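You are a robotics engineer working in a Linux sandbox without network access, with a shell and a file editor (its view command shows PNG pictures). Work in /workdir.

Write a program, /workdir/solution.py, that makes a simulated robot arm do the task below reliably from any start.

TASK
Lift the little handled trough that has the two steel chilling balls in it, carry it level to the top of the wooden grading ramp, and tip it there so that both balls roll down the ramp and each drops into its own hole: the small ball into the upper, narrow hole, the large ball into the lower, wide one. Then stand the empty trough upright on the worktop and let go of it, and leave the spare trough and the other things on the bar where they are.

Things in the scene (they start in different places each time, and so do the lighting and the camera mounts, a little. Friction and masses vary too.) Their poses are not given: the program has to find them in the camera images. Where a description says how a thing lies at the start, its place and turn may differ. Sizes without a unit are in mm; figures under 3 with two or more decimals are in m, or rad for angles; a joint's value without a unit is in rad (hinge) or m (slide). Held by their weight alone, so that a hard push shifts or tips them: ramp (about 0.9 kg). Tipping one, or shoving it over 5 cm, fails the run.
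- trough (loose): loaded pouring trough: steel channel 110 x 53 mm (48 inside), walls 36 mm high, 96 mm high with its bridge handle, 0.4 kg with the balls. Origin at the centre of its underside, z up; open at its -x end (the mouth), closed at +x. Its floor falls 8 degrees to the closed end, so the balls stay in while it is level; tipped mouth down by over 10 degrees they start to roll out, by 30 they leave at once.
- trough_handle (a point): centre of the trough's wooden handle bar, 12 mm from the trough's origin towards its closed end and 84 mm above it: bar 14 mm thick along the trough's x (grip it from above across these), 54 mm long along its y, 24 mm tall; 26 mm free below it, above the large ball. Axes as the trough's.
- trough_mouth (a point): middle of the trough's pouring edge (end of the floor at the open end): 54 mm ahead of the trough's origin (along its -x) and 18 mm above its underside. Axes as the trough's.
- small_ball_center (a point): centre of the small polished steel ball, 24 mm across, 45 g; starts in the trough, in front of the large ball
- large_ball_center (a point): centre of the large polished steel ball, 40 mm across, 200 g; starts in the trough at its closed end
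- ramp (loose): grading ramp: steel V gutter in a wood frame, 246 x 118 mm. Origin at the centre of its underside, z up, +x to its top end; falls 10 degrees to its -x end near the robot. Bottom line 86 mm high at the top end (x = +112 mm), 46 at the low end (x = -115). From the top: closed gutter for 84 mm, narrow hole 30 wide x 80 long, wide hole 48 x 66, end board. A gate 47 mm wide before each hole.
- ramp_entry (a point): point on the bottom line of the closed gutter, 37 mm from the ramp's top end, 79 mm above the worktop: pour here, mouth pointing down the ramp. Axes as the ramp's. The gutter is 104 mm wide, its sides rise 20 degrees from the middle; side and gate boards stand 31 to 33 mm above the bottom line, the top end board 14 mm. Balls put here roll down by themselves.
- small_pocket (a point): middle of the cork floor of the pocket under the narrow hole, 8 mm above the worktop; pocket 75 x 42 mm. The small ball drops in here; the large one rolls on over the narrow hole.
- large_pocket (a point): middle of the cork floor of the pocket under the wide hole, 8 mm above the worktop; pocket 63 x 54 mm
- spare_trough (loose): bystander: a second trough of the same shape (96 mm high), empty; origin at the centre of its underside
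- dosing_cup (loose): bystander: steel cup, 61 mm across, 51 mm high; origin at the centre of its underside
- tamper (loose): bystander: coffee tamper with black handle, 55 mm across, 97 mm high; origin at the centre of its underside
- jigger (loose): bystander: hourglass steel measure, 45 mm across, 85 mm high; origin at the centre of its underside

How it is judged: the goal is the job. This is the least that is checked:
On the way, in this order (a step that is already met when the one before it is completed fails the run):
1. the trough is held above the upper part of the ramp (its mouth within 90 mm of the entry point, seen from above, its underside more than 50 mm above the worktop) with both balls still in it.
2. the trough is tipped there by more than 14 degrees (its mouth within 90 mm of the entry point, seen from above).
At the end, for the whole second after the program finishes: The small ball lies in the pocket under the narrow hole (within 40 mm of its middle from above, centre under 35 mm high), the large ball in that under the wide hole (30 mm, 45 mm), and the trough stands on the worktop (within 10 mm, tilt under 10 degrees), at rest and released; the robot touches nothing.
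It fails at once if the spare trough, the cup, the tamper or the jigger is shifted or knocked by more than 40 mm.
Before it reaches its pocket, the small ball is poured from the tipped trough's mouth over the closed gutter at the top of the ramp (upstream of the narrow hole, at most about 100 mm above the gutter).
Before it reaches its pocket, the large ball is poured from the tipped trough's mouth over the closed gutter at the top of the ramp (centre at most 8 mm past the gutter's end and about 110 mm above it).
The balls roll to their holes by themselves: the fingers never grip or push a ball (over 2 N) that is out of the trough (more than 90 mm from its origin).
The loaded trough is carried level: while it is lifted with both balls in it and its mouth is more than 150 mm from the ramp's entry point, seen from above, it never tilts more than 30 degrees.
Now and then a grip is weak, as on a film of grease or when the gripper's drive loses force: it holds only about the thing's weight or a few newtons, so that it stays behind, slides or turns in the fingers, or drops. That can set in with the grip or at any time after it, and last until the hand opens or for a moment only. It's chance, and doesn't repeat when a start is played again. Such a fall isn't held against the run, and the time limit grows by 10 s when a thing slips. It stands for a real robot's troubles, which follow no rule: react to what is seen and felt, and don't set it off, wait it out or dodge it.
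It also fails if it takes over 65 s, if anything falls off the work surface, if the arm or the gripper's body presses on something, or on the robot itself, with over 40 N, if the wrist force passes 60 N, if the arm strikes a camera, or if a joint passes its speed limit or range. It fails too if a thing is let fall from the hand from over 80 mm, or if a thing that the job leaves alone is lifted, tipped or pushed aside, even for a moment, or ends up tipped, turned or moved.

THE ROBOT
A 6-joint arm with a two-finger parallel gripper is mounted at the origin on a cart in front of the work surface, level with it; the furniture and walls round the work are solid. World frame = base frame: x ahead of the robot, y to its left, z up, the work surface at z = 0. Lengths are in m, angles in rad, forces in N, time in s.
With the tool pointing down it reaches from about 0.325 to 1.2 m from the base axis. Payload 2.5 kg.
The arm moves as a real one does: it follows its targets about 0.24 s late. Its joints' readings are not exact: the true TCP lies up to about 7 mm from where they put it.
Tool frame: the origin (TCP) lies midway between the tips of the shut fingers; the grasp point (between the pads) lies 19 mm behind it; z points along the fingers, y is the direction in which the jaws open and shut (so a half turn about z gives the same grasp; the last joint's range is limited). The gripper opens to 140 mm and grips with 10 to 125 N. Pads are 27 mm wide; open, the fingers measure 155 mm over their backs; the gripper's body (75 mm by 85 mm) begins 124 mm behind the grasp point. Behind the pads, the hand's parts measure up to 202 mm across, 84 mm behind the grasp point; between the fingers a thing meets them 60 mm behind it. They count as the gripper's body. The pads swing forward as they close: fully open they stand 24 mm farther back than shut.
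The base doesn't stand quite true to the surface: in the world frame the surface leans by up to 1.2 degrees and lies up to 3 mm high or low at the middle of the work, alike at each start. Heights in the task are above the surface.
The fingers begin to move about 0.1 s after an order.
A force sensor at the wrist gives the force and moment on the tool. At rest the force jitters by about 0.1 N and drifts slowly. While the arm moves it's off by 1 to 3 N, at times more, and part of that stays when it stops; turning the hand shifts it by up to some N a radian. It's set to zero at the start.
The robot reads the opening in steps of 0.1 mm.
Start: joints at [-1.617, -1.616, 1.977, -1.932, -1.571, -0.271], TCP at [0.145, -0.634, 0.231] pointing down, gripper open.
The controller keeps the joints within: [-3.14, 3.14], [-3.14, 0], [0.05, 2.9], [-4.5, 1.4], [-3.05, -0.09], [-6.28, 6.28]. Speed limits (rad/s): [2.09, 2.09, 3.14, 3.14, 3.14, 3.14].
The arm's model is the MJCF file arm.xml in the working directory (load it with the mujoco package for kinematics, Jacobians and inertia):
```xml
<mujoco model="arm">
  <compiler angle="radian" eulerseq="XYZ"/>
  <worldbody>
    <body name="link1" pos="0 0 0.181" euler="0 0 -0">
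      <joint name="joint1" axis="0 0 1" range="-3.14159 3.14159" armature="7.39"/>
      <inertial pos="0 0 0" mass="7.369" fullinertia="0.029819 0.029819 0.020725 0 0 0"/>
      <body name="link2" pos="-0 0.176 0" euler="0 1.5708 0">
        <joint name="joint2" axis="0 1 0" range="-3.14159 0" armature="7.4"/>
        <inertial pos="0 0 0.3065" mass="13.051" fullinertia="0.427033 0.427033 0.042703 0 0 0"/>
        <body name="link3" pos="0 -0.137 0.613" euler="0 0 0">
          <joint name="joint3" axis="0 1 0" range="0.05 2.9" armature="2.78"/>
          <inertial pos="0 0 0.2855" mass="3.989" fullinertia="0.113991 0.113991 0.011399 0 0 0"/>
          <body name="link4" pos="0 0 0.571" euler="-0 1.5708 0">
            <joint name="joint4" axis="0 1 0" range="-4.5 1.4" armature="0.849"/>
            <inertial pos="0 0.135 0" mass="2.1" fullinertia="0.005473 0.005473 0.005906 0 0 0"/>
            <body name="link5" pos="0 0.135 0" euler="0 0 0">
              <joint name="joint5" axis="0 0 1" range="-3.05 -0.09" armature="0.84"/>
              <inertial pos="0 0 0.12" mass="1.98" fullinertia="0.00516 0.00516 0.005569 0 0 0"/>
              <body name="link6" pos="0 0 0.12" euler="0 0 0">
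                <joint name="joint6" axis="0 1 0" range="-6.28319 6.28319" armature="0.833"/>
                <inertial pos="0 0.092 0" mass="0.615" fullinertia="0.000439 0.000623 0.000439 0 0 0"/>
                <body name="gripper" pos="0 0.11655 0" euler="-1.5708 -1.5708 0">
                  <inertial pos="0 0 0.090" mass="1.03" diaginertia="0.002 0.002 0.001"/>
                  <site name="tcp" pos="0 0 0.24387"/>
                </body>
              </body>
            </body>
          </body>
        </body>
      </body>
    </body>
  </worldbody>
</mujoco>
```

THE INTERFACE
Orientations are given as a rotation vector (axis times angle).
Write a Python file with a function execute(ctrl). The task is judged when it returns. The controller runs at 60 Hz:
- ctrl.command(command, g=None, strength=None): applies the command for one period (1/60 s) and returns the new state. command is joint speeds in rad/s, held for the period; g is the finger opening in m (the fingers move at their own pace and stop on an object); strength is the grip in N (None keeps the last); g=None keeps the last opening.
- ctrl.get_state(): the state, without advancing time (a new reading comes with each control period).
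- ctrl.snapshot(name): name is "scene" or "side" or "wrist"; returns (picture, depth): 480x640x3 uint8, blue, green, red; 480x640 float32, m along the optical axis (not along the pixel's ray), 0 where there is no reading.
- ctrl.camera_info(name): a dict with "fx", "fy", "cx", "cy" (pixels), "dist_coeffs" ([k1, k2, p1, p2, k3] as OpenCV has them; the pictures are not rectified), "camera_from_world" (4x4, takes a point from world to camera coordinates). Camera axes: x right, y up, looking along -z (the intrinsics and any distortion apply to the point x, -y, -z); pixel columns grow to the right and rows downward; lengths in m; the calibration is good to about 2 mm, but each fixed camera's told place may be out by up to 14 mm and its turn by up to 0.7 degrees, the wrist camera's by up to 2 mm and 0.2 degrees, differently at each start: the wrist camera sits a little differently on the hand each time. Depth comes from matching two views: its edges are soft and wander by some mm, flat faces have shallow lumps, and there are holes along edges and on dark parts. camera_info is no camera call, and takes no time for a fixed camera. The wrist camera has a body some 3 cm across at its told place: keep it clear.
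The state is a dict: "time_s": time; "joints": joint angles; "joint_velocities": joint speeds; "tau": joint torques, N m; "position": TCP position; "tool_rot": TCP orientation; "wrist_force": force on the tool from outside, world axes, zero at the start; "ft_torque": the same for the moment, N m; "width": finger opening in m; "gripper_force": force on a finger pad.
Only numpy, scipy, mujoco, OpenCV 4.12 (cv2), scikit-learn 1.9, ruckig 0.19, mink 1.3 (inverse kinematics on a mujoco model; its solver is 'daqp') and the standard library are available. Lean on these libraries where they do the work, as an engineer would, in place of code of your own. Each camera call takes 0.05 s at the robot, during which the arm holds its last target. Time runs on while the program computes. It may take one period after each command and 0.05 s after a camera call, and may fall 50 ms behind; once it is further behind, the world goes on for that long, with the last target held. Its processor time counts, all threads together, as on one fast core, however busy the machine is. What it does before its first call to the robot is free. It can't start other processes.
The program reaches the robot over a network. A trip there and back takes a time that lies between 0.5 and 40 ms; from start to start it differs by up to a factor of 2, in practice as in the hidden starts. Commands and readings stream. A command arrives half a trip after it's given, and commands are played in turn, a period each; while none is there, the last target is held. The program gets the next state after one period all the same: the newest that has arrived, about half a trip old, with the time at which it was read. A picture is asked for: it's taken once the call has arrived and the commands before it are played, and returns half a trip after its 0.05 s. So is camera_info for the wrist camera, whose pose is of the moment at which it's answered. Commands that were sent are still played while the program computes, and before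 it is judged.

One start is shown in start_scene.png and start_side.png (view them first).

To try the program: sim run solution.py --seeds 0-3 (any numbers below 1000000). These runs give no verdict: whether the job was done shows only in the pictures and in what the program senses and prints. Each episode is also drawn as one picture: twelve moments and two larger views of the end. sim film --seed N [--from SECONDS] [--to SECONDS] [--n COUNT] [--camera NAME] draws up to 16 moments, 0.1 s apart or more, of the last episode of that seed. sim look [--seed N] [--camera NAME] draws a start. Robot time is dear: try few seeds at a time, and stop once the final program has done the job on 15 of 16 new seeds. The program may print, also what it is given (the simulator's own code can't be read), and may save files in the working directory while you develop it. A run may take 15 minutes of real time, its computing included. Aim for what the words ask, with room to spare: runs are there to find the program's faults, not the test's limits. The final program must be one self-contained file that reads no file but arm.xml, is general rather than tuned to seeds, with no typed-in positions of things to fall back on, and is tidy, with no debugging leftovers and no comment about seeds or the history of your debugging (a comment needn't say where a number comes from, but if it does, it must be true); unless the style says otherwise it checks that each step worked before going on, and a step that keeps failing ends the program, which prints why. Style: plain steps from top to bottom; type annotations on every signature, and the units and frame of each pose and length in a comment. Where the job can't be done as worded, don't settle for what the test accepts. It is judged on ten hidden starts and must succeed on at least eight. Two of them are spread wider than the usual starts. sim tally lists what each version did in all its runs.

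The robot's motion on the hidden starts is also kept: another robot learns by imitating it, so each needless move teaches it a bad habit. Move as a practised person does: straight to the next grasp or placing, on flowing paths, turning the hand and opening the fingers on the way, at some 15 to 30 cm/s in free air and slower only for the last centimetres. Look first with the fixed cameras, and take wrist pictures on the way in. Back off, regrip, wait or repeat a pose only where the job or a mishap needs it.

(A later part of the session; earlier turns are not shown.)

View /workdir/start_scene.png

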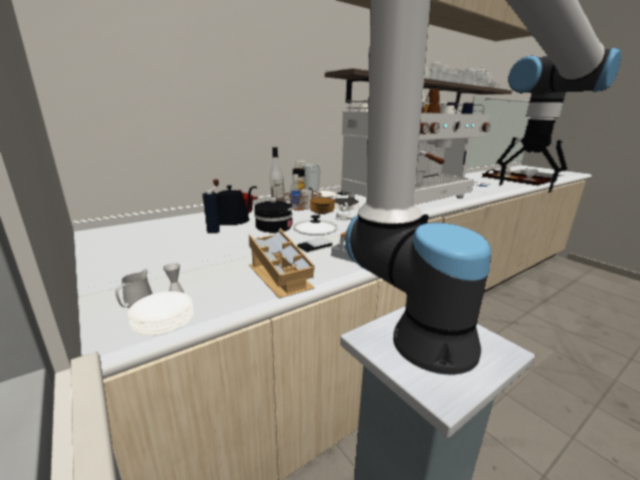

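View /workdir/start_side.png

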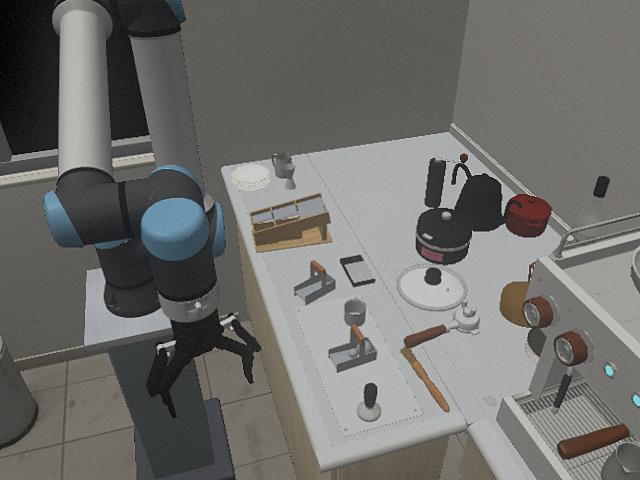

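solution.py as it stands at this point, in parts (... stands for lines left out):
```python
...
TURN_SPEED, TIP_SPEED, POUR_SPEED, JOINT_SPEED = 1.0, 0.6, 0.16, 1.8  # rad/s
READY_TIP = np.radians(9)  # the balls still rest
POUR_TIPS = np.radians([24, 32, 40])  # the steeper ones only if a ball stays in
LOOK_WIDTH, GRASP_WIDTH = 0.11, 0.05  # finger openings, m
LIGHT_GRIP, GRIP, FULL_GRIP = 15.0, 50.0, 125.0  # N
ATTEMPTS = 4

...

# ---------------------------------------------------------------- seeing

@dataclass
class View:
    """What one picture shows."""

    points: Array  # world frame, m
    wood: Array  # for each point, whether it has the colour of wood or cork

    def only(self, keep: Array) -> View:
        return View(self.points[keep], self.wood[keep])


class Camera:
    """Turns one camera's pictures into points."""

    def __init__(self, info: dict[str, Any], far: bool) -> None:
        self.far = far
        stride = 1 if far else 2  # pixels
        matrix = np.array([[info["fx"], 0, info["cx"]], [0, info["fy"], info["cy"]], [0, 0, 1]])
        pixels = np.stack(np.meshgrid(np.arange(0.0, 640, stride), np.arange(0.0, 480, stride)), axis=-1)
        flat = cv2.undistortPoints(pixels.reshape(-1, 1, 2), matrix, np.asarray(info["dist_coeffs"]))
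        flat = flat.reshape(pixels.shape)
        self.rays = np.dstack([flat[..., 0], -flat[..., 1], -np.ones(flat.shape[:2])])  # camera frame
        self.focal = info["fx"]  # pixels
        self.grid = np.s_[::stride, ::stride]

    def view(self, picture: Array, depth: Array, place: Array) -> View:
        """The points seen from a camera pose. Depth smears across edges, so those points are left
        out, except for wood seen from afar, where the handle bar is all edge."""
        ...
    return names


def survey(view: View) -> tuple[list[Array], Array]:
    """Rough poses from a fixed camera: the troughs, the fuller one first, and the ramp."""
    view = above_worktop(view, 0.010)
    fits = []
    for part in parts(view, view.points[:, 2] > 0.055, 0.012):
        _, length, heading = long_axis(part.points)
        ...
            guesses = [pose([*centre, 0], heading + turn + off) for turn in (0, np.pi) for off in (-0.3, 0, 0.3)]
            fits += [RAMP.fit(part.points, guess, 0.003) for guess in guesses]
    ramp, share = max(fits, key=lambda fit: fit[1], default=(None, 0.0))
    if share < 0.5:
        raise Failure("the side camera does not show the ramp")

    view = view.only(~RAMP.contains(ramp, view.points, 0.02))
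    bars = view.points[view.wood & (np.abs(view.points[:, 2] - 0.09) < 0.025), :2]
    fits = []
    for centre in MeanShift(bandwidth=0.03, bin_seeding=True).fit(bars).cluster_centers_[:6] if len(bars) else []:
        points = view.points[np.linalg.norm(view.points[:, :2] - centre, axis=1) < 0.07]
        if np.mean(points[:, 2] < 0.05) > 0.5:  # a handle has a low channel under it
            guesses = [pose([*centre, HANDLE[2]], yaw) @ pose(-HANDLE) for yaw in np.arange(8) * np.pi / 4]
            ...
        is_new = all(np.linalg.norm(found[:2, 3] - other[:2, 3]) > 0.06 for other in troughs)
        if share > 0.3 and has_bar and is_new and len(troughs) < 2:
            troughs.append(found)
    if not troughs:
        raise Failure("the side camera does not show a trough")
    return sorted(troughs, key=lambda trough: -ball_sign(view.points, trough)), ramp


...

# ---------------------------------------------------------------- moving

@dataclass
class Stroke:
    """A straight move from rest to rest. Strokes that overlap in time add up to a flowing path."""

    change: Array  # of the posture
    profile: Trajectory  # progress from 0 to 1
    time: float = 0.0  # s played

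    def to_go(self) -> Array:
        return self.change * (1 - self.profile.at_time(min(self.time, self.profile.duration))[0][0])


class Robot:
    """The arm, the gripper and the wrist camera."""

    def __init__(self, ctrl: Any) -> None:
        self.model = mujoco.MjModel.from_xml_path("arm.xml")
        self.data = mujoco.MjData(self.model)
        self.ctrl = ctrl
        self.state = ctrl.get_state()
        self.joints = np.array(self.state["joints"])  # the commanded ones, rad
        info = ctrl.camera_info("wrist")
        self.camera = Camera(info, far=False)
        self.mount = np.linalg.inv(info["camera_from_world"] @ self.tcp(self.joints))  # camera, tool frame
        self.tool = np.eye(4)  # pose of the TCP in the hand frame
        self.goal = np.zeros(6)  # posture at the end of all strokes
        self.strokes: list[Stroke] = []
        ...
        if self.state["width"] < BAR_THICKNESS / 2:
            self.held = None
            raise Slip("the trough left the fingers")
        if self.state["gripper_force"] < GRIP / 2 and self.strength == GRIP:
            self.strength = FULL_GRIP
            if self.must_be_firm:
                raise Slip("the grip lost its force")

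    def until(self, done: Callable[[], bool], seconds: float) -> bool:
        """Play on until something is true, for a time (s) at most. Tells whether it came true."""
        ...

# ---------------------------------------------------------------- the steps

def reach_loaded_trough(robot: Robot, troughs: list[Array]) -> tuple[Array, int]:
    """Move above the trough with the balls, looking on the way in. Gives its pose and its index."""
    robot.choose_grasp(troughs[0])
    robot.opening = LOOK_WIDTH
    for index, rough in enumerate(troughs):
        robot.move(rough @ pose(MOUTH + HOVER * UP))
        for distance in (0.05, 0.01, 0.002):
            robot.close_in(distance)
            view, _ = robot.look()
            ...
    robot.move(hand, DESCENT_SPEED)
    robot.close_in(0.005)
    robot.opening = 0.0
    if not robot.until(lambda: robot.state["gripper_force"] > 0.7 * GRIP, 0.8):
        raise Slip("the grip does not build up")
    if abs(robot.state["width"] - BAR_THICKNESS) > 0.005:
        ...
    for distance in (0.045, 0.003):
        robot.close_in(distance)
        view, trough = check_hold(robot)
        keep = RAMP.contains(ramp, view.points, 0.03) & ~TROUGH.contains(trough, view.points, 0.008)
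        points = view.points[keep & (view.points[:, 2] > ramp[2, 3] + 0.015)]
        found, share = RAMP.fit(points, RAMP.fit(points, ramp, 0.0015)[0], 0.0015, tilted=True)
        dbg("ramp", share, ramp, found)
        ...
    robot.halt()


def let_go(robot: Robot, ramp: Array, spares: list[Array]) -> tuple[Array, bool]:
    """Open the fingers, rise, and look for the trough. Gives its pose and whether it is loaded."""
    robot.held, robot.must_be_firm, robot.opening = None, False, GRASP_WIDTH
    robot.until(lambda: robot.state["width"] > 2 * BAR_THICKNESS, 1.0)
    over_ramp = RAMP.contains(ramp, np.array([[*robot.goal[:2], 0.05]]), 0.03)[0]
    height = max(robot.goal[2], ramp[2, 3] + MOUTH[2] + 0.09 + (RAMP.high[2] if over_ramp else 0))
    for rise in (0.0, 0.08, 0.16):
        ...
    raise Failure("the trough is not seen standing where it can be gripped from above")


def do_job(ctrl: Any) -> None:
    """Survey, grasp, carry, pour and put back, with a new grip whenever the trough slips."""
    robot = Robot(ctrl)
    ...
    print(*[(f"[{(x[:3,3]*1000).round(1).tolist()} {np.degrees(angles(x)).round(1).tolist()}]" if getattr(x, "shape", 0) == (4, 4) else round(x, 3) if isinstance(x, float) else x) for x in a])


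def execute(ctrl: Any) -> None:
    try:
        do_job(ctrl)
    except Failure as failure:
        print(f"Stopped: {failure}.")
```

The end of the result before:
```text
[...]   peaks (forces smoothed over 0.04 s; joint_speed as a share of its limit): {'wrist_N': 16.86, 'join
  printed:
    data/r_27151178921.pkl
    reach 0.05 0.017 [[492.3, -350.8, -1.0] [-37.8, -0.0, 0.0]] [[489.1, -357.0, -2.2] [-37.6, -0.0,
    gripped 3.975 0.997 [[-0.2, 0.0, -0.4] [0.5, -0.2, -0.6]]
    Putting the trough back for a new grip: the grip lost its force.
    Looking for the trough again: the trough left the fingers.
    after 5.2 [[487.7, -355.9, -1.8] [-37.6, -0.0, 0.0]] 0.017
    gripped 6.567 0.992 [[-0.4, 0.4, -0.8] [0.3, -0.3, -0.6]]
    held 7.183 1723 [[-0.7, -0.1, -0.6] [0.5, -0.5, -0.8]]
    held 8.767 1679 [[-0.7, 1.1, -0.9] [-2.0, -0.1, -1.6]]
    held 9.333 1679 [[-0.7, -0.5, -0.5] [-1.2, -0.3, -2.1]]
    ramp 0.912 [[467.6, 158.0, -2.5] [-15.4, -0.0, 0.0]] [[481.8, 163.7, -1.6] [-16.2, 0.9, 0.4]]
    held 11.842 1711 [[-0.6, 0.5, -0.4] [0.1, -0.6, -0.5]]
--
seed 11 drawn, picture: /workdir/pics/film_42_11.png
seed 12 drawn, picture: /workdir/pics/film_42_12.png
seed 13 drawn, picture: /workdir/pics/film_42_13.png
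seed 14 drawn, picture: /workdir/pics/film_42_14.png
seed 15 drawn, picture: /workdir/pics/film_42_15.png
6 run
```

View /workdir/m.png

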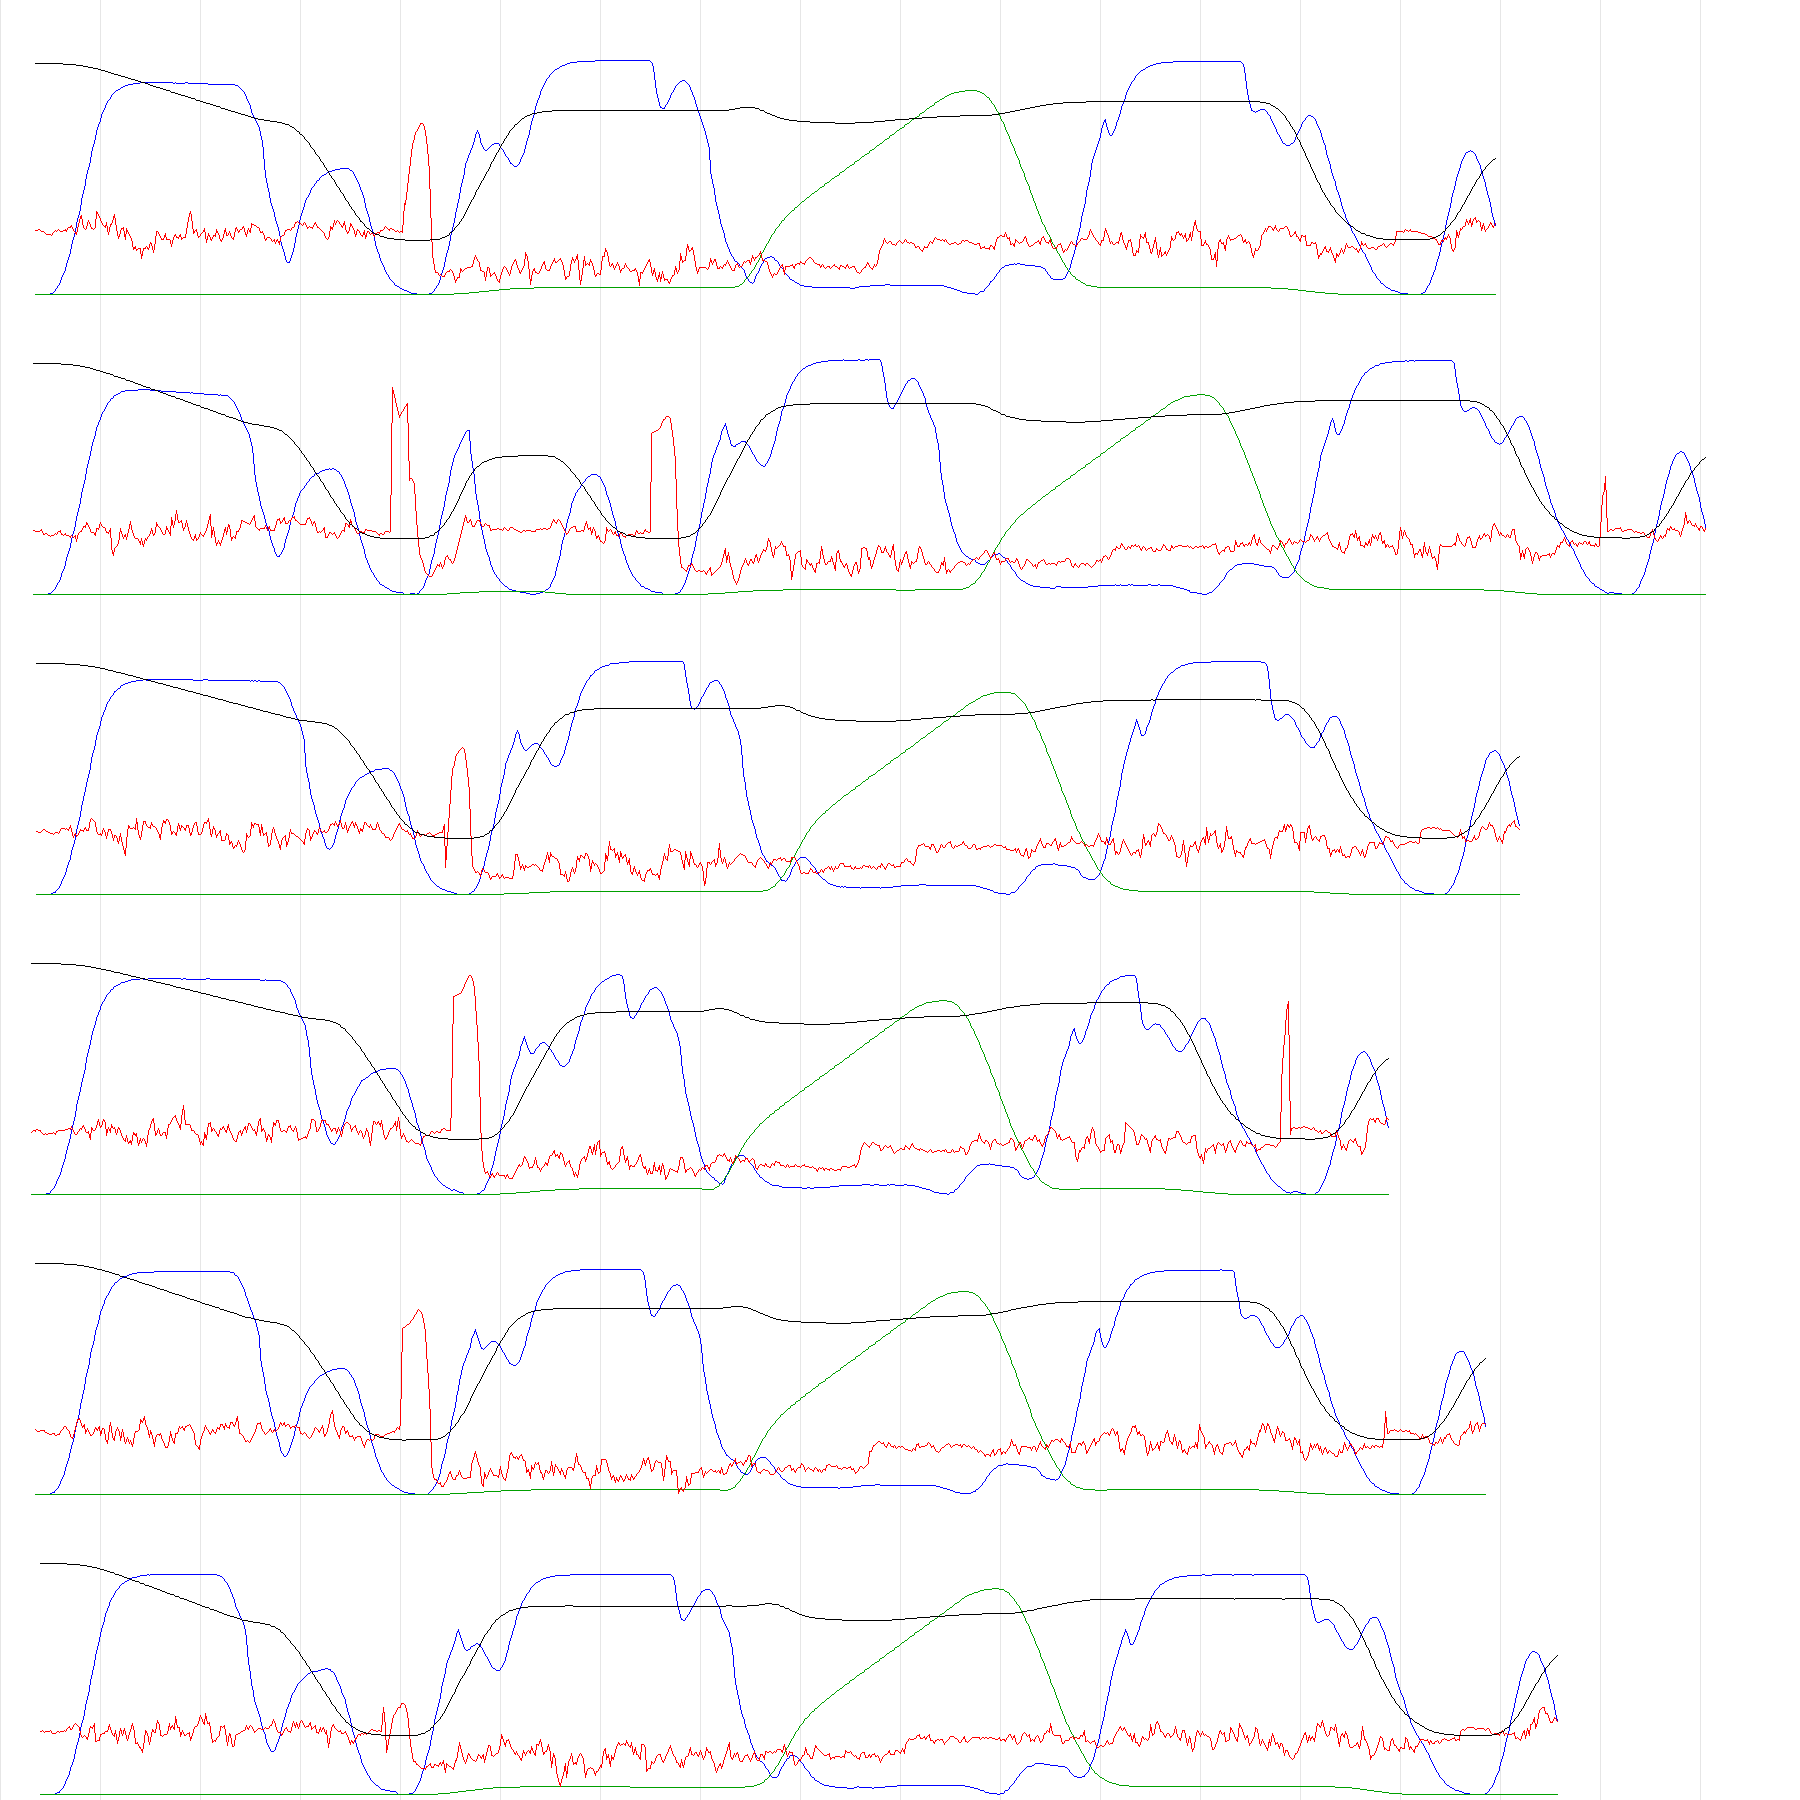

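```bash
cd /workdir; python - <<'E'
from lib import *
for f in sorted(glob.glob('data/r_*'))[2:]:
    L=[l[2] for l in pickle.load(open(f,'rb'))['log']]
    g=[s['gripper_force'] for s in L if s['position'][2]>.07 and .011<s['width']<.0135]
    print(f[-9:],np.percentile(g,[0,1,50,100]).round(1),end=' | ')
s=open('solution.py').read()
def rep(a,b):
    global s
    assert s.count(a)==1,a
    s=s.replace(a,b)
import re
a=s.index('def dbg(');b=s.index('def execute(')
s=s[:a]+s[b:]
s=re.sub(r'\n *dbg\(.*','',s)
rep('''        if self.state["gripper_force"] < GRIP / 2 and self.strength == GRIP:
            self.strength = FULL_GRIP
            if self.must_be_firm:
                raise Slip("the grip lost its force")
''','''        if self.must_be_firm and self.state["gripper_force"] < 0.75 * GRIP:
            raise Slip("the grip lost its force")
''')
rep("> 0.7 * GRIP, 0.8)","> 0.8 * GRIP, 0.8)")
rep("LIGHT_GRIP, GRIP, FULL_GRIP = 15.0, 50.0, 125.0","GRIP, LIGHT_GRIP = 50.0, 15.0")
rep("LOOK_WIDTH, GRASP_WIDTH = 0.11, 0.05","LOOK_WIDTH, GRASP_WIDTH = 0.14, 0.05")
rep("(0.05, 0.01, 0.002)","(0.07, 0.02, 0.002)")
a=s.index('def do_job(');b=s.index('def execute(')
s=s[:a]+'''def empty_on_ramp(robot: Robot, scene: Scene) -> None:
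    """Carry the loaded trough to the ramp, pour, and start back; turn back early if the grip gives."""
    try:
        scene.ramp = carry_to_ramp(robot, scene.ramp)
    except Slip as slip:
        if robot.held is None:
            raise
        print(f"Putting the trough back for a new grip: {slip}.")
        robot.halt()
        head_back(robot, scene.home)
        return
    scene.pocketed = pour(robot, scene.ramp)
    head_back(robot, scene.home)
    if scene.pocketed != set(POCKETS):  # the large ball may still have been rolling
        robot.play(0.55)
        scene.pocketed |= pocketed(check_hold(robot)[0], scene.ramp)


def do_job(ctrl: Any) -> None:
    """Survey, grasp, carry, pour and put back, with a new grip whenever the trough slips."""
    robot = Robot(ctrl)
    troughs, ramp = look_from_side(ctrl)
    trough, index = reach_loaded_trough(robot, troughs)

    # The side camera's error, now known at the trough, is much the same for the other things.
    correction = pose(trough[:3, 3] - troughs.pop(index)[:3, 3])
    scene = Scene(correction @ ramp, [correction @ spare for spare in troughs], trough, set())

    loaded = True
    for attempt in range(ATTEMPTS):
        try:
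            gripped = grasp(robot, trough)
            if attempt == 0:
                scene.home = gripped
            if loaded:
                empty_on_ramp(robot, scene)
            else:
                head_back(robot, scene.home)
            set_down(robot, scene.home)
        except Slip as slip:
            print(f"Looking for the trough again: {slip}.")
            robot.halt()
            robot.opening = GRASP_WIDTH
            robot.play(0.5)  # a fallen trough comes to rest while the fingers open

        trough, loaded = let_go(robot, scene)
        if not loaded and lean(trough) < np.radians(5) and trough[2, 3] < scene.home[2, 3] + 0.01:
            break
        if lean(trough) > np.radians(35):
            raise Failure("the trough has fallen over")
    else:
        raise Failure(f"the job is not done after {ATTEMPTS} grips")

    print("The empty trough stands on the worktop.")
    for name in POCKETS:
        print(f"The {name} ball was {'seen' if name in scene.pocketed else 'NOT seen'} in its pocket.")


'''+s[b:]
rep("def let_go(robot: Robot, ramp: Array, spares: list[Array])","def let_go(robot: Robot, scene: Scene)")
a=s.index('def let_go(');b=s.index('def empty_on_ramp(')
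s=s[:a]+s[a:b].replace("contains(ramp,","contains(scene.ramp,").replace("ramp[2, 3]","scene.ramp[2, 3]").replace("in spares","in scene.spares")+s[b:]
rep('''def reach_loaded_trough(''','''@dataclass
class Scene:
    """What is known of the things on the worktop."""

    ramp: Array  # pose
    spares: list[Array]  # pose of the spare trough, if it was seen
    home: Array  # pose in which the loaded trough stood: a place known to be free
    pocketed: set[str]  # the balls seen in their pockets


def look_from_side(ctrl: Any) -> tuple[list[Array], Array]:
    """Rough poses of the troughs, the fuller one first, and of the ramp, before the arm moves."""
    info = ctrl.camera_info("side")
    camera, place = Camera(info, far=True), np.linalg.inv(info["camera_from_world"])
    for _ in range(3):
        view = above_worktop(camera.view(*ctrl.snapshot("side"), place), 0.010)
        ramp = rough_ramp(view)
        troughs = [] if ramp is None else rough_troughs(view.only(~RAMP.contains(ramp, view.points, 0.02)))
        if len(troughs) == 2:
            break
    if not troughs:
        raise Failure("the side camera does not show the ramp and a trough")
    return troughs, ramp


def reach_loaded_trough(''')
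rep('''def survey(view: View) -> tuple[list[Array], Array]:
    """Rough poses from a fixed camera: the troughs, the fuller one first, and the ramp."""
    view = above_worktop(view, 0.010)
''','''def rough_ramp(view: View) -> Array | None:
    """Pose of the ramp among the things a fixed camera sees on the worktop."""
''')
rep('''    if share < 0.5:
        raise Failure("the side camera does not show the ramp")

    view = view.only(~RAMP.contains(ramp, view.points, 0.02))
''','''    return ramp if share > 0.5 else None


def rough_troughs(view: View) -> list[Array]:
    """Poses of the troughs among the things a fixed camera sees on the worktop, the fuller one first."""
''')
rep('''    fits = []
    for centre in MeanShift(bandwidth=0.03, bin_seeding=True).fit(bars).cluster_centers_[:6] if len(bars) else []:''','''    if len(bars) < 10:
        return []
    fits = []
    for centre in MeanShift(bandwidth=0.03, bin_seeding=True).fit(bars).cluster_centers_[:6]:''')
rep('''    if not troughs:
        raise Failure("the side camera does not show a trough")
    return sorted(troughs, key=lambda trough: -ball_sign(view.points, trough)), ramp''','''    return sorted(troughs, key=lambda trough: -ball_sign(view.points, trough))''')
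rep('''def execute(ctrl: Any) -> None:
''','''def execute(ctrl: Any) -> None:
    """Do the job, or print why it had to be given up."""
''')
rep('''    def only(self, keep: Array) -> View:
''','''    def only(self, keep: Array) -> View:
        """The view with the chosen points alone."""
''')
rep('''    def to_go(self) -> Array:
''','''    def to_go(self) -> Array:
        """The part of the change (m, rad) that has not been played yet."""
''')
open('solution.py','w').write(s)
E
echo; cat solution.py
```

```text
99213.pkl [49.3 49.3 49.9 50. ] | 04655.pkl [48.7 48.7 49.6 49.7] | 22208.pkl [49.3 49.3 50.1 50.2] | 11868.pkl [50.7 50.7 51.3 51.4] | 28082.pkl [48.7 48.7 49.3 49.4] | 32032.pkl [48.6 48.6 49.3 49.4] | 13002.pkl [48.6 48.6 49.6 49.7] | 02899.pkl [50.2 50.3 50.7 50.8] | 64188.pkl [49.2 49.2 49.8 49.9] | 17544.pkl [34.6 37.6 49.6 49.7] | 13503.pkl [50.7 50.8 51.3 51.5] | 89364.pkl [48.5 48.6 49.5 49.6] | 01104.pkl [48.3 48.9 50.9 51.5] | 05995.pkl [49.7 49.7 49.9 60.4] | 00304.pkl [48.6 48.6 48.6 49.5] | 59004.pkl [49.3 49.3 50.3 50.5] | 78921.pkl [30.4 40.  49.5 49.6] | 87826.pkl [48.5 48.5 49.7 49.8] | 07654.pkl [50.8 50.8 51.2 51.4] | 56081.pkl [48.5 48.6 49.6 49.7] | 00339.pkl [50.3 50.3 50.9 51.1] | 
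"""Pour the two steel balls from the handled trough down the grading ramp.

Lengths are in m, angles in rad, times in s and forces in N. A pose is a 4x4 matrix, in the
world frame (the robot's base) unless its comment names another one.

The arm is steered in terms of the *hand frame*: the frame that sits at the trough's mouth,
with the trough's axes, when the trough is held as planned. A *posture* is the hand frame's
(x, y, z, yaw, tip, roll) in the world; a positive tip lowers the mouth, turning about its edge.
"""
from __future__ import annotations

from dataclasses import dataclass
from typing import Any, Callable

import cv2
import mujoco
import numpy as np
from ruckig import InputParameter, Ruckig, Trajectory
from scipy.ndimage import map_coordinates
from scipy.optimize import least_squares
from scipy.spatial.transform import Rotation
from sklearn.cluster import DBSCAN, MeanShift

Array = np.ndarray

# Trough frame, m: origin in the middle of the underside, +x to the closed end, z up.
HANDLE = np.array([0.012, 0.0, 0.084])
MOUTH = np.array([-0.054, 0.0, 0.018])
LARGE_BALL = np.array([0.032, 0.0, 0.026])
SMALL_BALL = np.array([0.001, 0.0, 0.022])
GRASP_TCP = np.array([0.012, 0.0, 0.058])  # fingertips below the bar, above the large ball
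LARGE_RADIUS, SMALL_RADIUS, BAR_THICKNESS = 0.020, 0.012, 0.014  # m

# Ramp frame, m: origin in the middle of the underside, +x to the top end, z up.
ARRIVE_MOUTH = np.array([0.072, 0.0, 0.153])  # the level trough clears the side boards
READY_MOUTH = np.array([0.072, 0.0, 0.124])  # at READY_TIP it clears the top end board
POUR_MOUTH = np.array([0.072, 0.0, 0.116])  # tipped further it clears that and the gutter
# The middle of each pocket's floor, and the heights above it at which its own ball is looked for.
POCKETS = {"small": (np.array([-0.009, 0.0, 0.008]), 0.006, 0.027),
           "large": (np.array([-0.081, 0.0, 0.008]), 0.029, 0.043)}
RAMP_SLOPE = np.radians(10)

UP = np.array([0.0, 0.0, 1.0])
CARRY_HEIGHT = ARRIVE_MOUTH[2] - MOUTH[2]  # m, of the trough's underside above the worktop
HOVER = 0.11  # m above the grasp, from where the wrist camera looks at the trough
PERIOD = 1 / 60  # s
PICTURE_AGE = 0.05  # s from a picture to the state read after it
FREE_SPEED, DESCENT_SPEED, TOUCH_SPEED = 0.28, 0.16, 0.05  # m/s
ACCELERATION = 0.7  # m/s^2, half of what would roll the balls up the trough's floor
TURN_SPEED, TIP_SPEED, POUR_SPEED, JOINT_SPEED = 1.0, 0.6, 0.16, 1.8  # rad/s
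READY_TIP = np.radians(9)  # the balls still rest
POUR_TIPS = np.radians([24, 32, 40])  # the steeper ones only if a ball stays in
LOOK_WIDTH, GRASP_WIDTH = 0.14, 0.05  # finger openings, m
GRIP, LIGHT_GRIP = 50.0, 15.0  # N
ATTEMPTS = 4


class Failure(Exception):
    """A step cannot be completed."""


class Slip(Exception):
    """The trough is no longer held as it should be."""


# ---------------------------------------------------------------- geometry

def pose(position: Any, yaw: float = 0.0, tip: float = 0.0, roll: float = 0.0) -> Array:
    """Pose from a position (m) and angles (rad); a positive tip lowers the -x end."""
    matrix = np.eye(4)
    matrix[:3, :3] = Rotation.from_euler("ZYX", [yaw, -tip, roll]).as_matrix()
    matrix[:3, 3] = position
    return matrix


def angles(frame: Array) -> Array:
    """Yaw, tip and roll (rad) of a pose."""
    return Rotation.from_matrix(frame[:3, :3]).as_euler("ZYX") * [1, -1, 1]


def from_frame(frame: Array, points: Array) -> Array:
    """Points (m) given in a frame, expressed in that frame's parent."""
    return points @ frame[:3, :3].T + frame[:3, 3]


def into_frame(frame: Array, points: Array) -> Array:
    """Points (m) given in a frame's parent, expressed in the frame."""
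    return (points - frame[:3, 3]) @ frame[:3, :3]


def wrap(angle: Array) -> Array:
    """The same angles between -pi and pi (rad)."""
    return (angle + np.pi) % (2 * np.pi) - np.pi


def level(frame: Array, height: float) -> Array:
    """The pose with the same place and yaw, standing level at a height (m)."""
    return pose([*frame[:2, 3], height], angles(frame)[0])


def lean(frame: Array) -> float:
    """Angle (rad) of a pose's z axis from the vertical."""
    return float(np.arccos(np.clip(frame[2, 2], -1, 1)))


def differs(a: Array, b: Array) -> bool:
    """Whether two poses of the trough differ by more than the wrist camera's error."""
    change = np.linalg.inv(a) @ b
    return bool(np.linalg.norm(from_frame(change, HANDLE) - HANDLE) > 0.004
                or Rotation.from_matrix(change[:3, :3]).magnitude() > np.radians(5))


class Shape:
    """A rigid thing as a signed distance field in its own frame (m), to fit depth points to."""

    CELL, MARGIN = 0.002, 0.04  # m

    def __init__(self, corner: Any, boxes: list[tuple[Array, Any]], balls: list[tuple[Array, float]]) -> None:
        """corner: top corner of the bounding box; boxes: (pose, size); balls: (centre, radius)."""
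        self.high = np.array(corner)
        self.low = self.high * [-1, -1, 0]
        axes = [np.arange(a - self.MARGIN, b + self.MARGIN, self.CELL) for a, b in zip(self.low, self.high)]
        grid = np.stack(np.meshgrid(*axes, indexing="ij"), axis=-1)
        self.field = np.full(grid.shape[:3], np.inf)
        for centre, size in boxes:
            gap = np.abs(into_frame(centre, grid)) - np.array(size) / 2
            to_box = np.linalg.norm(np.maximum(gap, 0), axis=-1) + np.minimum(gap.max(axis=-1), 0)
            self.field = np.minimum(self.field, to_box)
        for centre, radius in balls:
            self.field = np.minimum(self.field, np.linalg.norm(grid - centre, axis=-1) - radius)

    def distance(self, points: Array) -> Array:
        """Distance (m) from the surface of points given in the shape's frame."""
        cells = (points - self.low + self.MARGIN) / self.CELL
        return map_coordinates(self.field, cells.T, order=1, mode="nearest")

    def contains(self, frame: Array, points: Array, margin: float) -> Array:
        """Which points are within a margin (m) of the bounding box of the shape standing at a pose."""
        local = into_frame(frame, points)
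        return np.all((local > self.low - margin) & (local < self.high + margin), axis=1)

    def fit(self, points: Array, guess: Array, noise: float, tilted: bool = False) -> tuple[Array, float]:
        """Pose that best explains points with the given noise (m), and the share it explains."""
        if len(points) < 60:
            return guess, 0.0
        local = into_frame(guess, points[:: len(points) // 700 + 1])

        def shift(x: Array) -> Array:
            return pose(x[:3], *x[3:] * 20)

        def misfit(x: Array) -> Array:
            return self.distance(into_frame(shift(x), local))

        x = np.zeros(6 if tilted else 4)
        for scale in (3 * noise, noise):
            x = least_squares(misfit, x, loss="cauchy", f_scale=scale, x_scale=0.01, max_nfev=12, ftol=1e-3).x
        return guess @ shift(x), float(np.mean(np.abs(misfit(x)) < 2 * noise))

    def support(self, frame: Array, points: Array) -> int:
        """How many of the points lie on the surface of the shape standing at a pose."""
        local = into_frame(frame, points[self.contains(frame, points, 0.002)])
        return int(np.sum(np.abs(self.distance(local)) < 0.002))

    def refit(self, points: Array, guess: Array) -> tuple[Array, float]:
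        """The same, free to tilt, on those of the wrist camera's points that lie round the guess."""
        inside = self.contains(guess, points, 0.008) & (into_frame(guess, points)[:, 2] > 0.006)
        return self.fit(points[inside], guess, 0.0015, tilted=True)


def trough_shape() -> Shape:
    """Handle bar, closed end, floor, walls, posts and the two balls (trough frame, m)."""
    boxes = [(pose(HANDLE), (BAR_THICKNESS, 0.054, 0.024)),
             (pose([0.0535, 0, 0.018]), (0.003, 0.053, 0.036)),
             (pose([0, 0, 0.009], tip=np.radians(-8)), (0.109, 0.048, 0.003))]
    for side in (-1, 1):
        boxes.append((pose([0, side * 0.0253, 0.018]), (0.110, 0.0025, 0.036)))
        boxes.append((pose([0.012, side * 0.0253, 0.054]), (0.014, 0.0025, 0.036)))
    return Shape((0.055, 0.027, 0.096), boxes, [(LARGE_BALL, LARGE_RADIUS), (SMALL_BALL, SMALL_RADIUS)])


def ramp_shape() -> Shape:
    """Base, pocket walls, end boards, side boards, gates and gutter sheets (ramp frame, m)."""
    line = pose([0, 0, 0.0663], tip=RAMP_SLOPE)  # x runs up the gutter's bottom line
    boxes = [(pose([0, 0, 0.004]), (0.246, 0.118, 0.008)),
             (pose([-0.048, 0, 0.028]), (0.004, 0.060, 0.048)),
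             (pose([-0.115, 0, 0.026]), (0.004, 0.060, 0.044)),
             (line @ pose([-0.117, 0, 0.010]), (0.005, 0.114, 0.044)),
             (line @ pose([0.116, 0, 0.002]), (0.005, 0.114, 0.024))]
    for side in (-1, 1):
        boxes.append((line @ pose([0, side * 0.0545, 0.010]), (0.236, 0.005, 0.046)))
        for gate in (0.030, -0.050):
            boxes.append((line @ pose([gate, side * 0.038, 0.020]), (0.005, 0.029, 0.022)))
        sheet = line @ pose([0, 0, 0], roll=side * np.radians(20))
        for start, end, hole in ((0.030, 0.114, 0.0), (-0.050, 0.030, 0.016), (-0.116, -0.050, 0.0255)):
            centre = [(start + end) / 2, side * (hole + 0.055) / 2, -0.001]
            boxes.append((sheet @ pose(centre), (end - start, 0.055 - hole, 0.002)))
    return Shape((0.123, 0.059, 0.120), boxes, [])


TROUGH, RAMP = trough_shape(), ramp_shape()


# ---------------------------------------------------------------- seeing

@dataclass
class View:
    """What one picture shows."""

    points: Array  # world frame, m
    wood: Array  # for each point, whether it has the colour of wood or cork

    def only(self, keep: Array) -> View:
        """The view with the chosen points alone."""
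        return View(self.points[keep], self.wood[keep])


class Camera:
    """Turns one camera's pictures into points."""

    def __init__(self, info: dict[str, Any], far: bool) -> None:
        self.far = far
        stride = 1 if far else 2  # pixels
        matrix = np.array([[info["fx"], 0, info["cx"]], [0, info["fy"], info["cy"]], [0, 0, 1]])
        pixels = np.stack(np.meshgrid(np.arange(0.0, 640, stride), np.arange(0.0, 480, stride)), axis=-1)
        flat = cv2.undistortPoints(pixels.reshape(-1, 1, 2), matrix, np.asarray(info["dist_coeffs"]))
        flat = flat.reshape(pixels.shape)
        self.rays = np.dstack([flat[..., 0], -flat[..., 1], -np.ones(flat.shape[:2])])  # camera frame
        self.focal = info["fx"]  # pixels
        self.grid = np.s_[::stride, ::stride]

    def view(self, picture: Array, depth: Array, place: Array) -> View:
        """The points seen from a camera pose. Depth smears across edges, so those points are left
        out, except for wood seen from afar, where the handle bar is all edge."""
        sample = picture[::8, ::8].reshape(-1, 3).astype(float)
        white = np.median(sample[sample.sum(axis=1) >= np.percentile(sample.sum(axis=1), 75)], axis=0)
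        blue, green, red = (picture[self.grid] / white).transpose(2, 0, 1)
        wood = (red > 0.18) & (blue < 0.78 * red) & (green < 0.95 * red)
        jump = cv2.morphologyEx(depth, cv2.MORPH_GRADIENT, np.ones((3, 3), np.uint8))[self.grid]
        depth = depth[self.grid]
        keep = (depth > 0) & ((jump < 14 * depth / self.focal) | (wood & self.far))
        return View(from_frame(place, self.rays[keep] * depth[keep][:, None]), wood[keep])


def above_worktop(view: View, clearance: float) -> View:
    """The points within reach that stand more than a clearance (m) above the worktop, z from it."""
    reach = np.linalg.norm(view.points[:, :2], axis=1)
    view = view.only((reach > 0.3) & (reach < 1.0) & (np.abs(view.points[:, 2] - 0.05) < 0.1))
    basis = np.c_[view.points[:, :2], np.ones(len(view.points))]
    height = view.points[:, 2] - np.median(view.points[:, 2])
    for band in (0.02, 0.008, 0.004):
        flat = np.flatnonzero(np.abs(height) < band)[::10]
        height = view.points[:, 2] - basis @ np.linalg.lstsq(basis[flat], view.points[flat, 2], rcond=None)[0]
    return View(np.c_[view.points[:, :2], height], view.wood).only(height > clearance)


def parts(view: View, keep: Array, gap: float) -> list[View]:
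    """The chosen points in groups, split at gaps (m) seen from above."""
    if not keep.any():
        return []
    view = view.only(keep)
    labels = DBSCAN(eps=gap, min_samples=4).fit_predict(view.points[:, :2])
    return [view.only(labels == label) for label in range(labels.max() + 1)]


def long_axis(points: Array) -> tuple[Array, float, float]:
    """Centre (m), length (m) and heading (rad) of the smallest rectangle round points, from above."""
    centre, (a, b), degrees = cv2.minAreaRect(points[:, :2].astype(np.float32))
    return np.array(centre), max(a, b), np.radians(degrees + 90 * (b > a))


def ball_sign(points: Array, trough: Array) -> float:
    """How far (m) what is seen at the large ball's place stands above the ball's centre: positive
    for the ball, negative for the bare floor, zero if the place is hidden."""
    local = into_frame(trough, points) - LARGE_BALL
    there = (np.linalg.norm(local[:, :2], axis=1) < 0.014) & (local[:, 2] < 0.03)
    return float(np.median(local[there, 2])) if there.sum() > 3 else 0.0


def channel_is_empty(points: Array, trough: Array) -> bool:
    """Whether nothing is seen standing on the trough's floor, from end to end."""
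    x, y, z = into_frame(trough, points).T
    return bool(np.sum((np.abs(x) < 0.045) & (np.abs(y) < 0.016) & (z > 0.026) & (z < 0.06)) < 25)


def pocketed(view: View, ramp: Array) -> set[str]:
    """Names of the pockets in which steel is seen at the height of their own ball."""
    local = into_frame(ramp, view.points[~view.wood])
    names = set()
    for name, (floor, lowest, highest) in POCKETS.items():
        x, y, z = (local - floor).T
        there = (np.abs(x) < 0.032) & (np.abs(y) < 0.02) & (z > lowest) & (z < highest)
        if there.sum() >= 5:
            names.add(name)
    return names


def rough_ramp(view: View) -> Array | None:
    """Pose of the ramp among the things a fixed camera sees on the worktop."""
    fits = []
    for part in parts(view, view.points[:, 2] > 0.055, 0.012):
< truncated lines 302-423 >
...acceleration[0]]
        profile = Trajectory(1)
        Ruckig(1).calculate(limits, profile)
        self.strokes.append(Stroke(change, profile))
        self.goal = self.goal + change

    def bring(self, trough: Array, speed: float = FREE_SPEED, turn_speed: float = TURN_SPEED) -> None:
        """Begin a stroke that brings the held trough to a pose, however it sits in the fingers."""
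        self.move(trough @ np.linalg.inv(self.held), speed, turn_speed)

    def halt(self) -> None:
        """Give up the strokes; the arm runs out to the posture commanded last."""
        self.goal, self.strokes = self.posture(), []

    def step(self) -> None:
        """Play one control period."""
        for stroke in self.strokes:
            stroke.time += PERIOD
        self.strokes = [stroke for stroke in self.strokes if stroke.time < stroke.profile.duration]
        posture = self.posture()
        target = pose(posture[:3], *posture[3:]) @ self.tool
        tcp = self.tcp(self.joints)
        mujoco.mj_comPos(self.model, self.data)
        jacobian = np.zeros((6, 6))
        mujoco.mj_jacSite(self.model, self.data, jacobian[:3], jacobian[3:], 0)
        turn = Rotation.from_matrix(target[:3, :3] @ tcp[:3, :3].T).as_rotvec()
        speeds = np.linalg.solve(jacobian, np.r_[target[:3, 3] - tcp[:3, 3], turn]) / PERIOD
        speeds /= max(1.0, np.abs(speeds).max() / JOINT_SPEED)
        self.joints = self.joints + speeds * PERIOD
        self.state = self.ctrl.command(speeds, g=self.opening, strength=self.strength)
        self.feel()

    def feel(self) -> None:
        """Raise Slip if a held trough is lost, or if a grip that must be firm has lost its force."""
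        if self.held is None:
            return
        if self.state["width"] < BAR_THICKNESS / 2:
            self.held = None
            raise Slip("the trough left the fingers")
        if self.must_be_firm and self.state["gripper_force"] < 0.75 * GRIP:
            raise Slip("the grip lost its force")

    def until(self, done: Callable[[], bool], seconds: float) -> bool:
        """Play on until something is true, for a time (s) at most. Tells whether it came true."""
        for _ in range(round(seconds / PERIOD)):
            if done():
                return True
            self.step()
        return done()

    def play(self, seconds: float) -> None:
        """Play on for a time (s)."""
        self.until(lambda: False, seconds)

    def run(self, time_left: float = 0.0) -> None:
        """Play on until no more than this time (s) is left of the strokes."""
        self.play(max((stroke.profile.duration - stroke.time for stroke in self.strokes), default=0) - time_left)

    def close_in(self, distance: float) -> None:
        """Play on until the TCP is within a distance (m) of the end of the strokes."""
        if not self.until(lambda: self.distance_left() < distance, 8.0):
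            raise Failure("the arm does not reach its target")

    def look(self) -> tuple[View, Array]:
        """A wrist picture without the fingers in it, and the hand frame's pose when it was taken."""
        picture, depth = self.ctrl.snapshot("wrist")
        self.state = self.ctrl.get_state()
        self.feel()
        tcp = self.tcp(self.state["joints"] - PICTURE_AGE * self.state["joint_velocities"])
        view = self.camera.view(picture, depth, tcp @ self.mount)
        beyond_fingers = (view.points - tcp[:3, 3]) @ tcp[:3, 2] > 0.004
        view = view.only((beyond_fingers | view.wood) & (view.points[:, 2] > -0.03))
        return view, tcp @ np.linalg.inv(self.tool)


# ---------------------------------------------------------------- the steps

@dataclass
class Scene:
    """What is known of the things on the worktop."""

    ramp: Array  # pose
    spares: list[Array]  # pose of the spare trough, if it was seen
    home: Array  # pose in which the loaded trough stood: a place known to be free
    pocketed: set[str]  # the balls seen in their pockets


def look_from_side(ctrl: Any) -> tuple[list[Array], Array]:
    """Rough poses of the troughs, the fuller one first, and of the ramp, before the arm moves."""
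    info = ctrl.camera_info("side")
    camera, place = Camera(info, far=True), np.linalg.inv(info["camera_from_world"])
    for _ in range(3):
        view = above_worktop(camera.view(*ctrl.snapshot("side"), place), 0.010)
        ramp = rough_ramp(view)
        troughs = [] if ramp is None else rough_troughs(view.only(~RAMP.contains(ramp, view.points, 0.02)))
        if len(troughs) == 2:
            break
    if not troughs:
        raise Failure("the side camera does not show the ramp and a trough")
    return troughs, ramp


def reach_loaded_trough(robot: Robot, troughs: list[Array]) -> tuple[Array, int]:
    """Move above the trough with the balls, looking on the way in. Gives its pose and its index."""
    robot.choose_grasp(troughs[0])
    robot.opening = LOOK_WIDTH
    for index, rough in enumerate(troughs):
        robot.move(rough @ pose(MOUTH + HOVER * UP))
        for distance in (0.07, 0.02, 0.002):
            robot.close_in(distance)
            view, _ = robot.look()
            trough = find_trough(view, from_frame(rough, HANDLE), 0.06)
            sign = 0.0 if trough is None else ball_sign(view.points, trough)
            if sign > 0:
                return trough, index
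            if sign < 0:
                break
    raise Failure("no trough with the balls in it is seen")


def grasp(robot: Robot, trough: Array) -> Array:
    """Come down on the handle and close the fingers on it. Gives the trough's pose once gripped."""
    robot.opening, robot.strength = GRASP_WIDTH, GRIP
    hand = trough @ pose(MOUTH)
    robot.move(hand @ pose((robot.goal[2] - hand[2, 3]) * UP))
    robot.run(0.55)
    robot.move(hand, DESCENT_SPEED)
    robot.close_in(0.005)
    robot.opening = 0.0
    if not robot.until(lambda: robot.state["gripper_force"] > 0.8 * GRIP, 0.8):
        raise Slip("the grip does not build up")
    if abs(robot.state["width"] - BAR_THICKNESS) > 0.005:
        raise Slip("the fingers did not close on the handle")
    view, hand = robot.look()
    trough, share = TROUGH.refit(view.points, hand @ pose(-MOUTH))
    if share < 0.8:
        raise Slip("the trough is not seen in the fingers")
    robot.held = np.linalg.inv(hand) @ trough
    return trough


def between_pads(held: Array) -> bool:
    """Whether the fingers can hold the trough at a pose (hand frame): it can only slide and roll."""
    across, _, up = from_frame(held, HANDLE) - (HANDLE - MOUTH)
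    return bool(abs(across) < 0.005 and up > -0.042 and np.abs(angles(held)[:2]).max() < np.radians(10))


def check_hold(robot: Robot) -> tuple[View, Array]:
    """Look how the trough sits in the fingers and note any shift. Gives the view and its pose."""
    view, hand = robot.look()
    expected = hand @ robot.held
    points = view.points[TROUGH.contains(expected, view.points, 0.04)]
    trough, _ = TROUGH.refit(points, expected)
    if differs(trough, expected) or TROUGH.support(trough, points) < 900:
        guesses = [hand @ pose(HANDLE - MOUTH - slide * UP, roll=roll) @ pose(-HANDLE)
                   for slide in (0.008, 0.018, 0.028) for roll in (-0.35, 0, 0.35)]
        fits = [trough] + [TROUGH.refit(points, guess)[0] for guess in guesses]
        fits = [found for found in fits if between_pads(np.linalg.inv(hand) @ found)]
        trough = max([expected] + fits, key=lambda found: TROUGH.support(found, points))
    if differs(trough, expected):
        robot.held = np.linalg.inv(hand) @ trough
        if robot.must_be_firm:
            raise Slip("the trough moved in the fingers")
    return view, trough


def over_gutter(ramp: Array, mouth: Array, tip: float) -> Array:
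    """Pose of the trough with its mouth at a point (ramp frame, m), tipped (rad) down the ramp."""
    return ramp @ pose(mouth, tip=tip) @ pose(-MOUTH)


def carry_to_ramp(robot: Robot, ramp: Array) -> Array:
    """Lift the trough and carry it level to the top of the ramp. Gives the ramp's measured pose."""
    robot.must_be_firm = True
    arrival = over_gutter(ramp, ARRIVE_MOUTH, 0.0)
    robot.bring(level(robot.hand_goal() @ robot.held, arrival[2, 3]))
    robot.run(0.45)
    check_hold(robot)
    robot.bring(arrival)
    if robot.distance_left() > 0.32:  # a trough that has slid down would strike the side board
        robot.close_in(0.19)
        check_hold(robot)
    for distance in (0.045, 0.003):
        robot.close_in(distance)
        view, trough = check_hold(robot)
        keep = RAMP.contains(ramp, view.points, 0.03) & ~TROUGH.contains(trough, view.points, 0.008)
        points = view.points[keep & (view.points[:, 2] > ramp[2, 3] + 0.015)]
        found, share = RAMP.fit(points, RAMP.fit(points, ramp, 0.0015)[0], 0.0015, tilted=True)
        if share > 0.75 and lean(found) < np.radians(3.5):
            return found
        if share > 0.4:
            ramp = level(found, found[2, 3])
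    raise Failure("the wrist camera does not find the ramp")


def pour(robot: Robot, ramp: Array) -> set[str]:
    """Tip the trough over the closed gutter until it is empty, and right it. Gives the balls seen
    in their pockets meanwhile.

    The mouth is kept low and the tipping slow: otherwise the large ball can land on the small one
    and knock it past the narrow hole.
    """
    robot.must_be_firm = False
    robot.bring(over_gutter(ramp, ARRIVE_MOUTH, 0.0))
    robot.play(0.1)
    robot.bring(over_gutter(ramp, READY_MOUTH, READY_TIP), 2 * TOUCH_SPEED, TIP_SPEED)
    robot.run(0.15)
    robot.bring(over_gutter(ramp, READY_MOUTH, POUR_TIPS[0]), turn_speed=POUR_SPEED)
    for tip in POUR_TIPS:
        robot.bring(over_gutter(ramp, POUR_MOUTH, tip), 0.012, POUR_SPEED)
        robot.run()
        robot.play(0.1)
        view, trough = check_hold(robot)
        if channel_is_empty(view.points, trough):
            robot.bring(over_gutter(ramp, ARRIVE_MOUTH, 0.0), turn_speed=TIP_SPEED)
            robot.run(0.25)
            return pocketed(view, ramp) | pocketed(check_hold(robot)[0], ramp)
    raise Failure("the balls do not leave the tipped trough")


def head_back(robot: Robot, home: Array) -> None:
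    """Begin to carry the trough to above the place where it stood, clear of the other things."""
    robot.must_be_firm = False
    trough = robot.hand_goal() @ robot.held
    if np.linalg.norm(trough[:2, 3] - home[:2, 3]) > 0.015:
        height = max(trough[2, 3], home[2, 3] + CARRY_HEIGHT)
        robot.bring(level(trough, height))
        robot.run(0.3)
        robot.bring(level(home, height))


def set_down(robot: Robot, home: Array) -> None:
    """Lower the trough on to the place where it stood, until it is about to touch or does."""
    robot.run(0.5)
    check_hold(robot)
    if (robot.hand_goal() @ robot.held)[2, 3] > home[2, 3] + 0.015:
        robot.bring(pose(0.015 * UP) @ home)
        robot.run(0.25)
    robot.strength = LIGHT_GRIP  # the arm is stiff: let the handle slide rather than press hard
    robot.bring(home, TOUCH_SPEED)
    robot.close_in(0.012)
    hanging = robot.state["wrist_force"][2]
    robot.until(lambda: robot.distance_left() < 0.001 or robot.state["wrist_force"][2] > hanging + 6, 1.5)
    robot.halt()


def let_go(robot: Robot, scene: Scene) -> tuple[Array, bool]:
    """Open the fingers, rise, and look for the trough. Gives its pose and whether it is loaded."""
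    robot.held, robot.must_be_firm, robot.opening = None, False, GRASP_WIDTH
    robot.until(lambda: robot.state["width"] > 2 * BAR_THICKNESS, 1.0)
    over_ramp = RAMP.contains(scene.ramp, np.array([[*robot.goal[:2], 0.05]]), 0.03)[0]
    height = max(robot.goal[2], scene.ramp[2, 3] + MOUTH[2] + 0.09 + (RAMP.high[2] if over_ramp else 0))
    for rise in (0.0, 0.08, 0.16):
        robot.move(level(robot.hand_goal(), height + rise))
        robot.close_in(0.01)
        view, hand = robot.look()
        view = view.only(~RAMP.contains(scene.ramp, view.points, 0.012))
        for spare in scene.spares:
            view = view.only(~view.wood | (np.linalg.norm(view.points - from_frame(spare, HANDLE), axis=1) > 0.045))
        trough = find_trough(view, from_frame(hand, HANDLE - MOUTH), 0.12 + rise)
        sign = 0.0 if trough is None else ball_sign(view.points, trough)
        if sign != 0:
            return trough, sign > 0
        robot.opening = LOOK_WIDTH
    raise Failure("the trough is not seen standing where it can be gripped from above")


def empty_on_ramp(robot: Robot, scene: Scene) -> None:
    """Carry the loaded trough to the ramp, pour, and start back; turn back early if the grip gives."""
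    try:
        scene.ramp = carry_to_ramp(robot, scene.ramp)
    except Slip as slip:
        if robot.held is None:
            raise
        print(f"Putting the trough back for a new grip: {slip}.")
        robot.halt()
        head_back(robot, scene.home)
        return
    scene.pocketed = pour(robot, scene.ramp)
    head_back(robot, scene.home)
    if scene.pocketed != set(POCKETS):  # the large ball may still have been rolling
        robot.play(0.55)
        scene.pocketed |= pocketed(check_hold(robot)[0], scene.ramp)


def do_job(ctrl: Any) -> None:
    """Survey, grasp, carry, pour and put back, with a new grip whenever the trough slips."""
    robot = Robot(ctrl)
    troughs, ramp = look_from_side(ctrl)
    trough, index = reach_loaded_trough(robot, troughs)

    # The side camera's error, now known at the trough, is much the same for the other things.
    correction = pose(trough[:3, 3] - troughs.pop(index)[:3, 3])
    scene = Scene(correction @ ramp, [correction @ spare for spare in troughs], trough, set())

    loaded = True
    for attempt in range(ATTEMPTS):
        try:
            gripped = grasp(robot, trough)
            if attempt == 0:
                scene.home = gripped
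            if loaded:
                empty_on_ramp(robot, scene)
            else:
                head_back(robot, scene.home)
            set_down(robot, scene.home)
        except Slip as slip:
            print(f"Looking for the trough again: {slip}.")
            robot.halt()
            robot.opening = GRASP_WIDTH
            robot.play(0.5)  # a fallen trough comes to rest while the fingers open

        trough, loaded = let_go(robot, scene)
        if not loaded and lean(trough) < np.radians(5) and trough[2, 3] < scene.home[2, 3] + 0.01:
            break
        if lean(trough) > np.radians(35):
            raise Failure("the trough has fallen over")
    else:
        raise Failure(f"the job is not done after {ATTEMPTS} grips")

    print("The empty trough stands on the worktop.")
    for name in POCKETS:
        print(f"The {name} ball was {'seen' if name in scene.pocketed else 'NOT seen'} in its pocket.")


def execute(ctrl: Any) -> None:
    """Do the job, or print why it had to be given up."""
    try:
        do_job(ctrl)
    except Failure as failure:
        print(f"Stopped: {failure}.")
```

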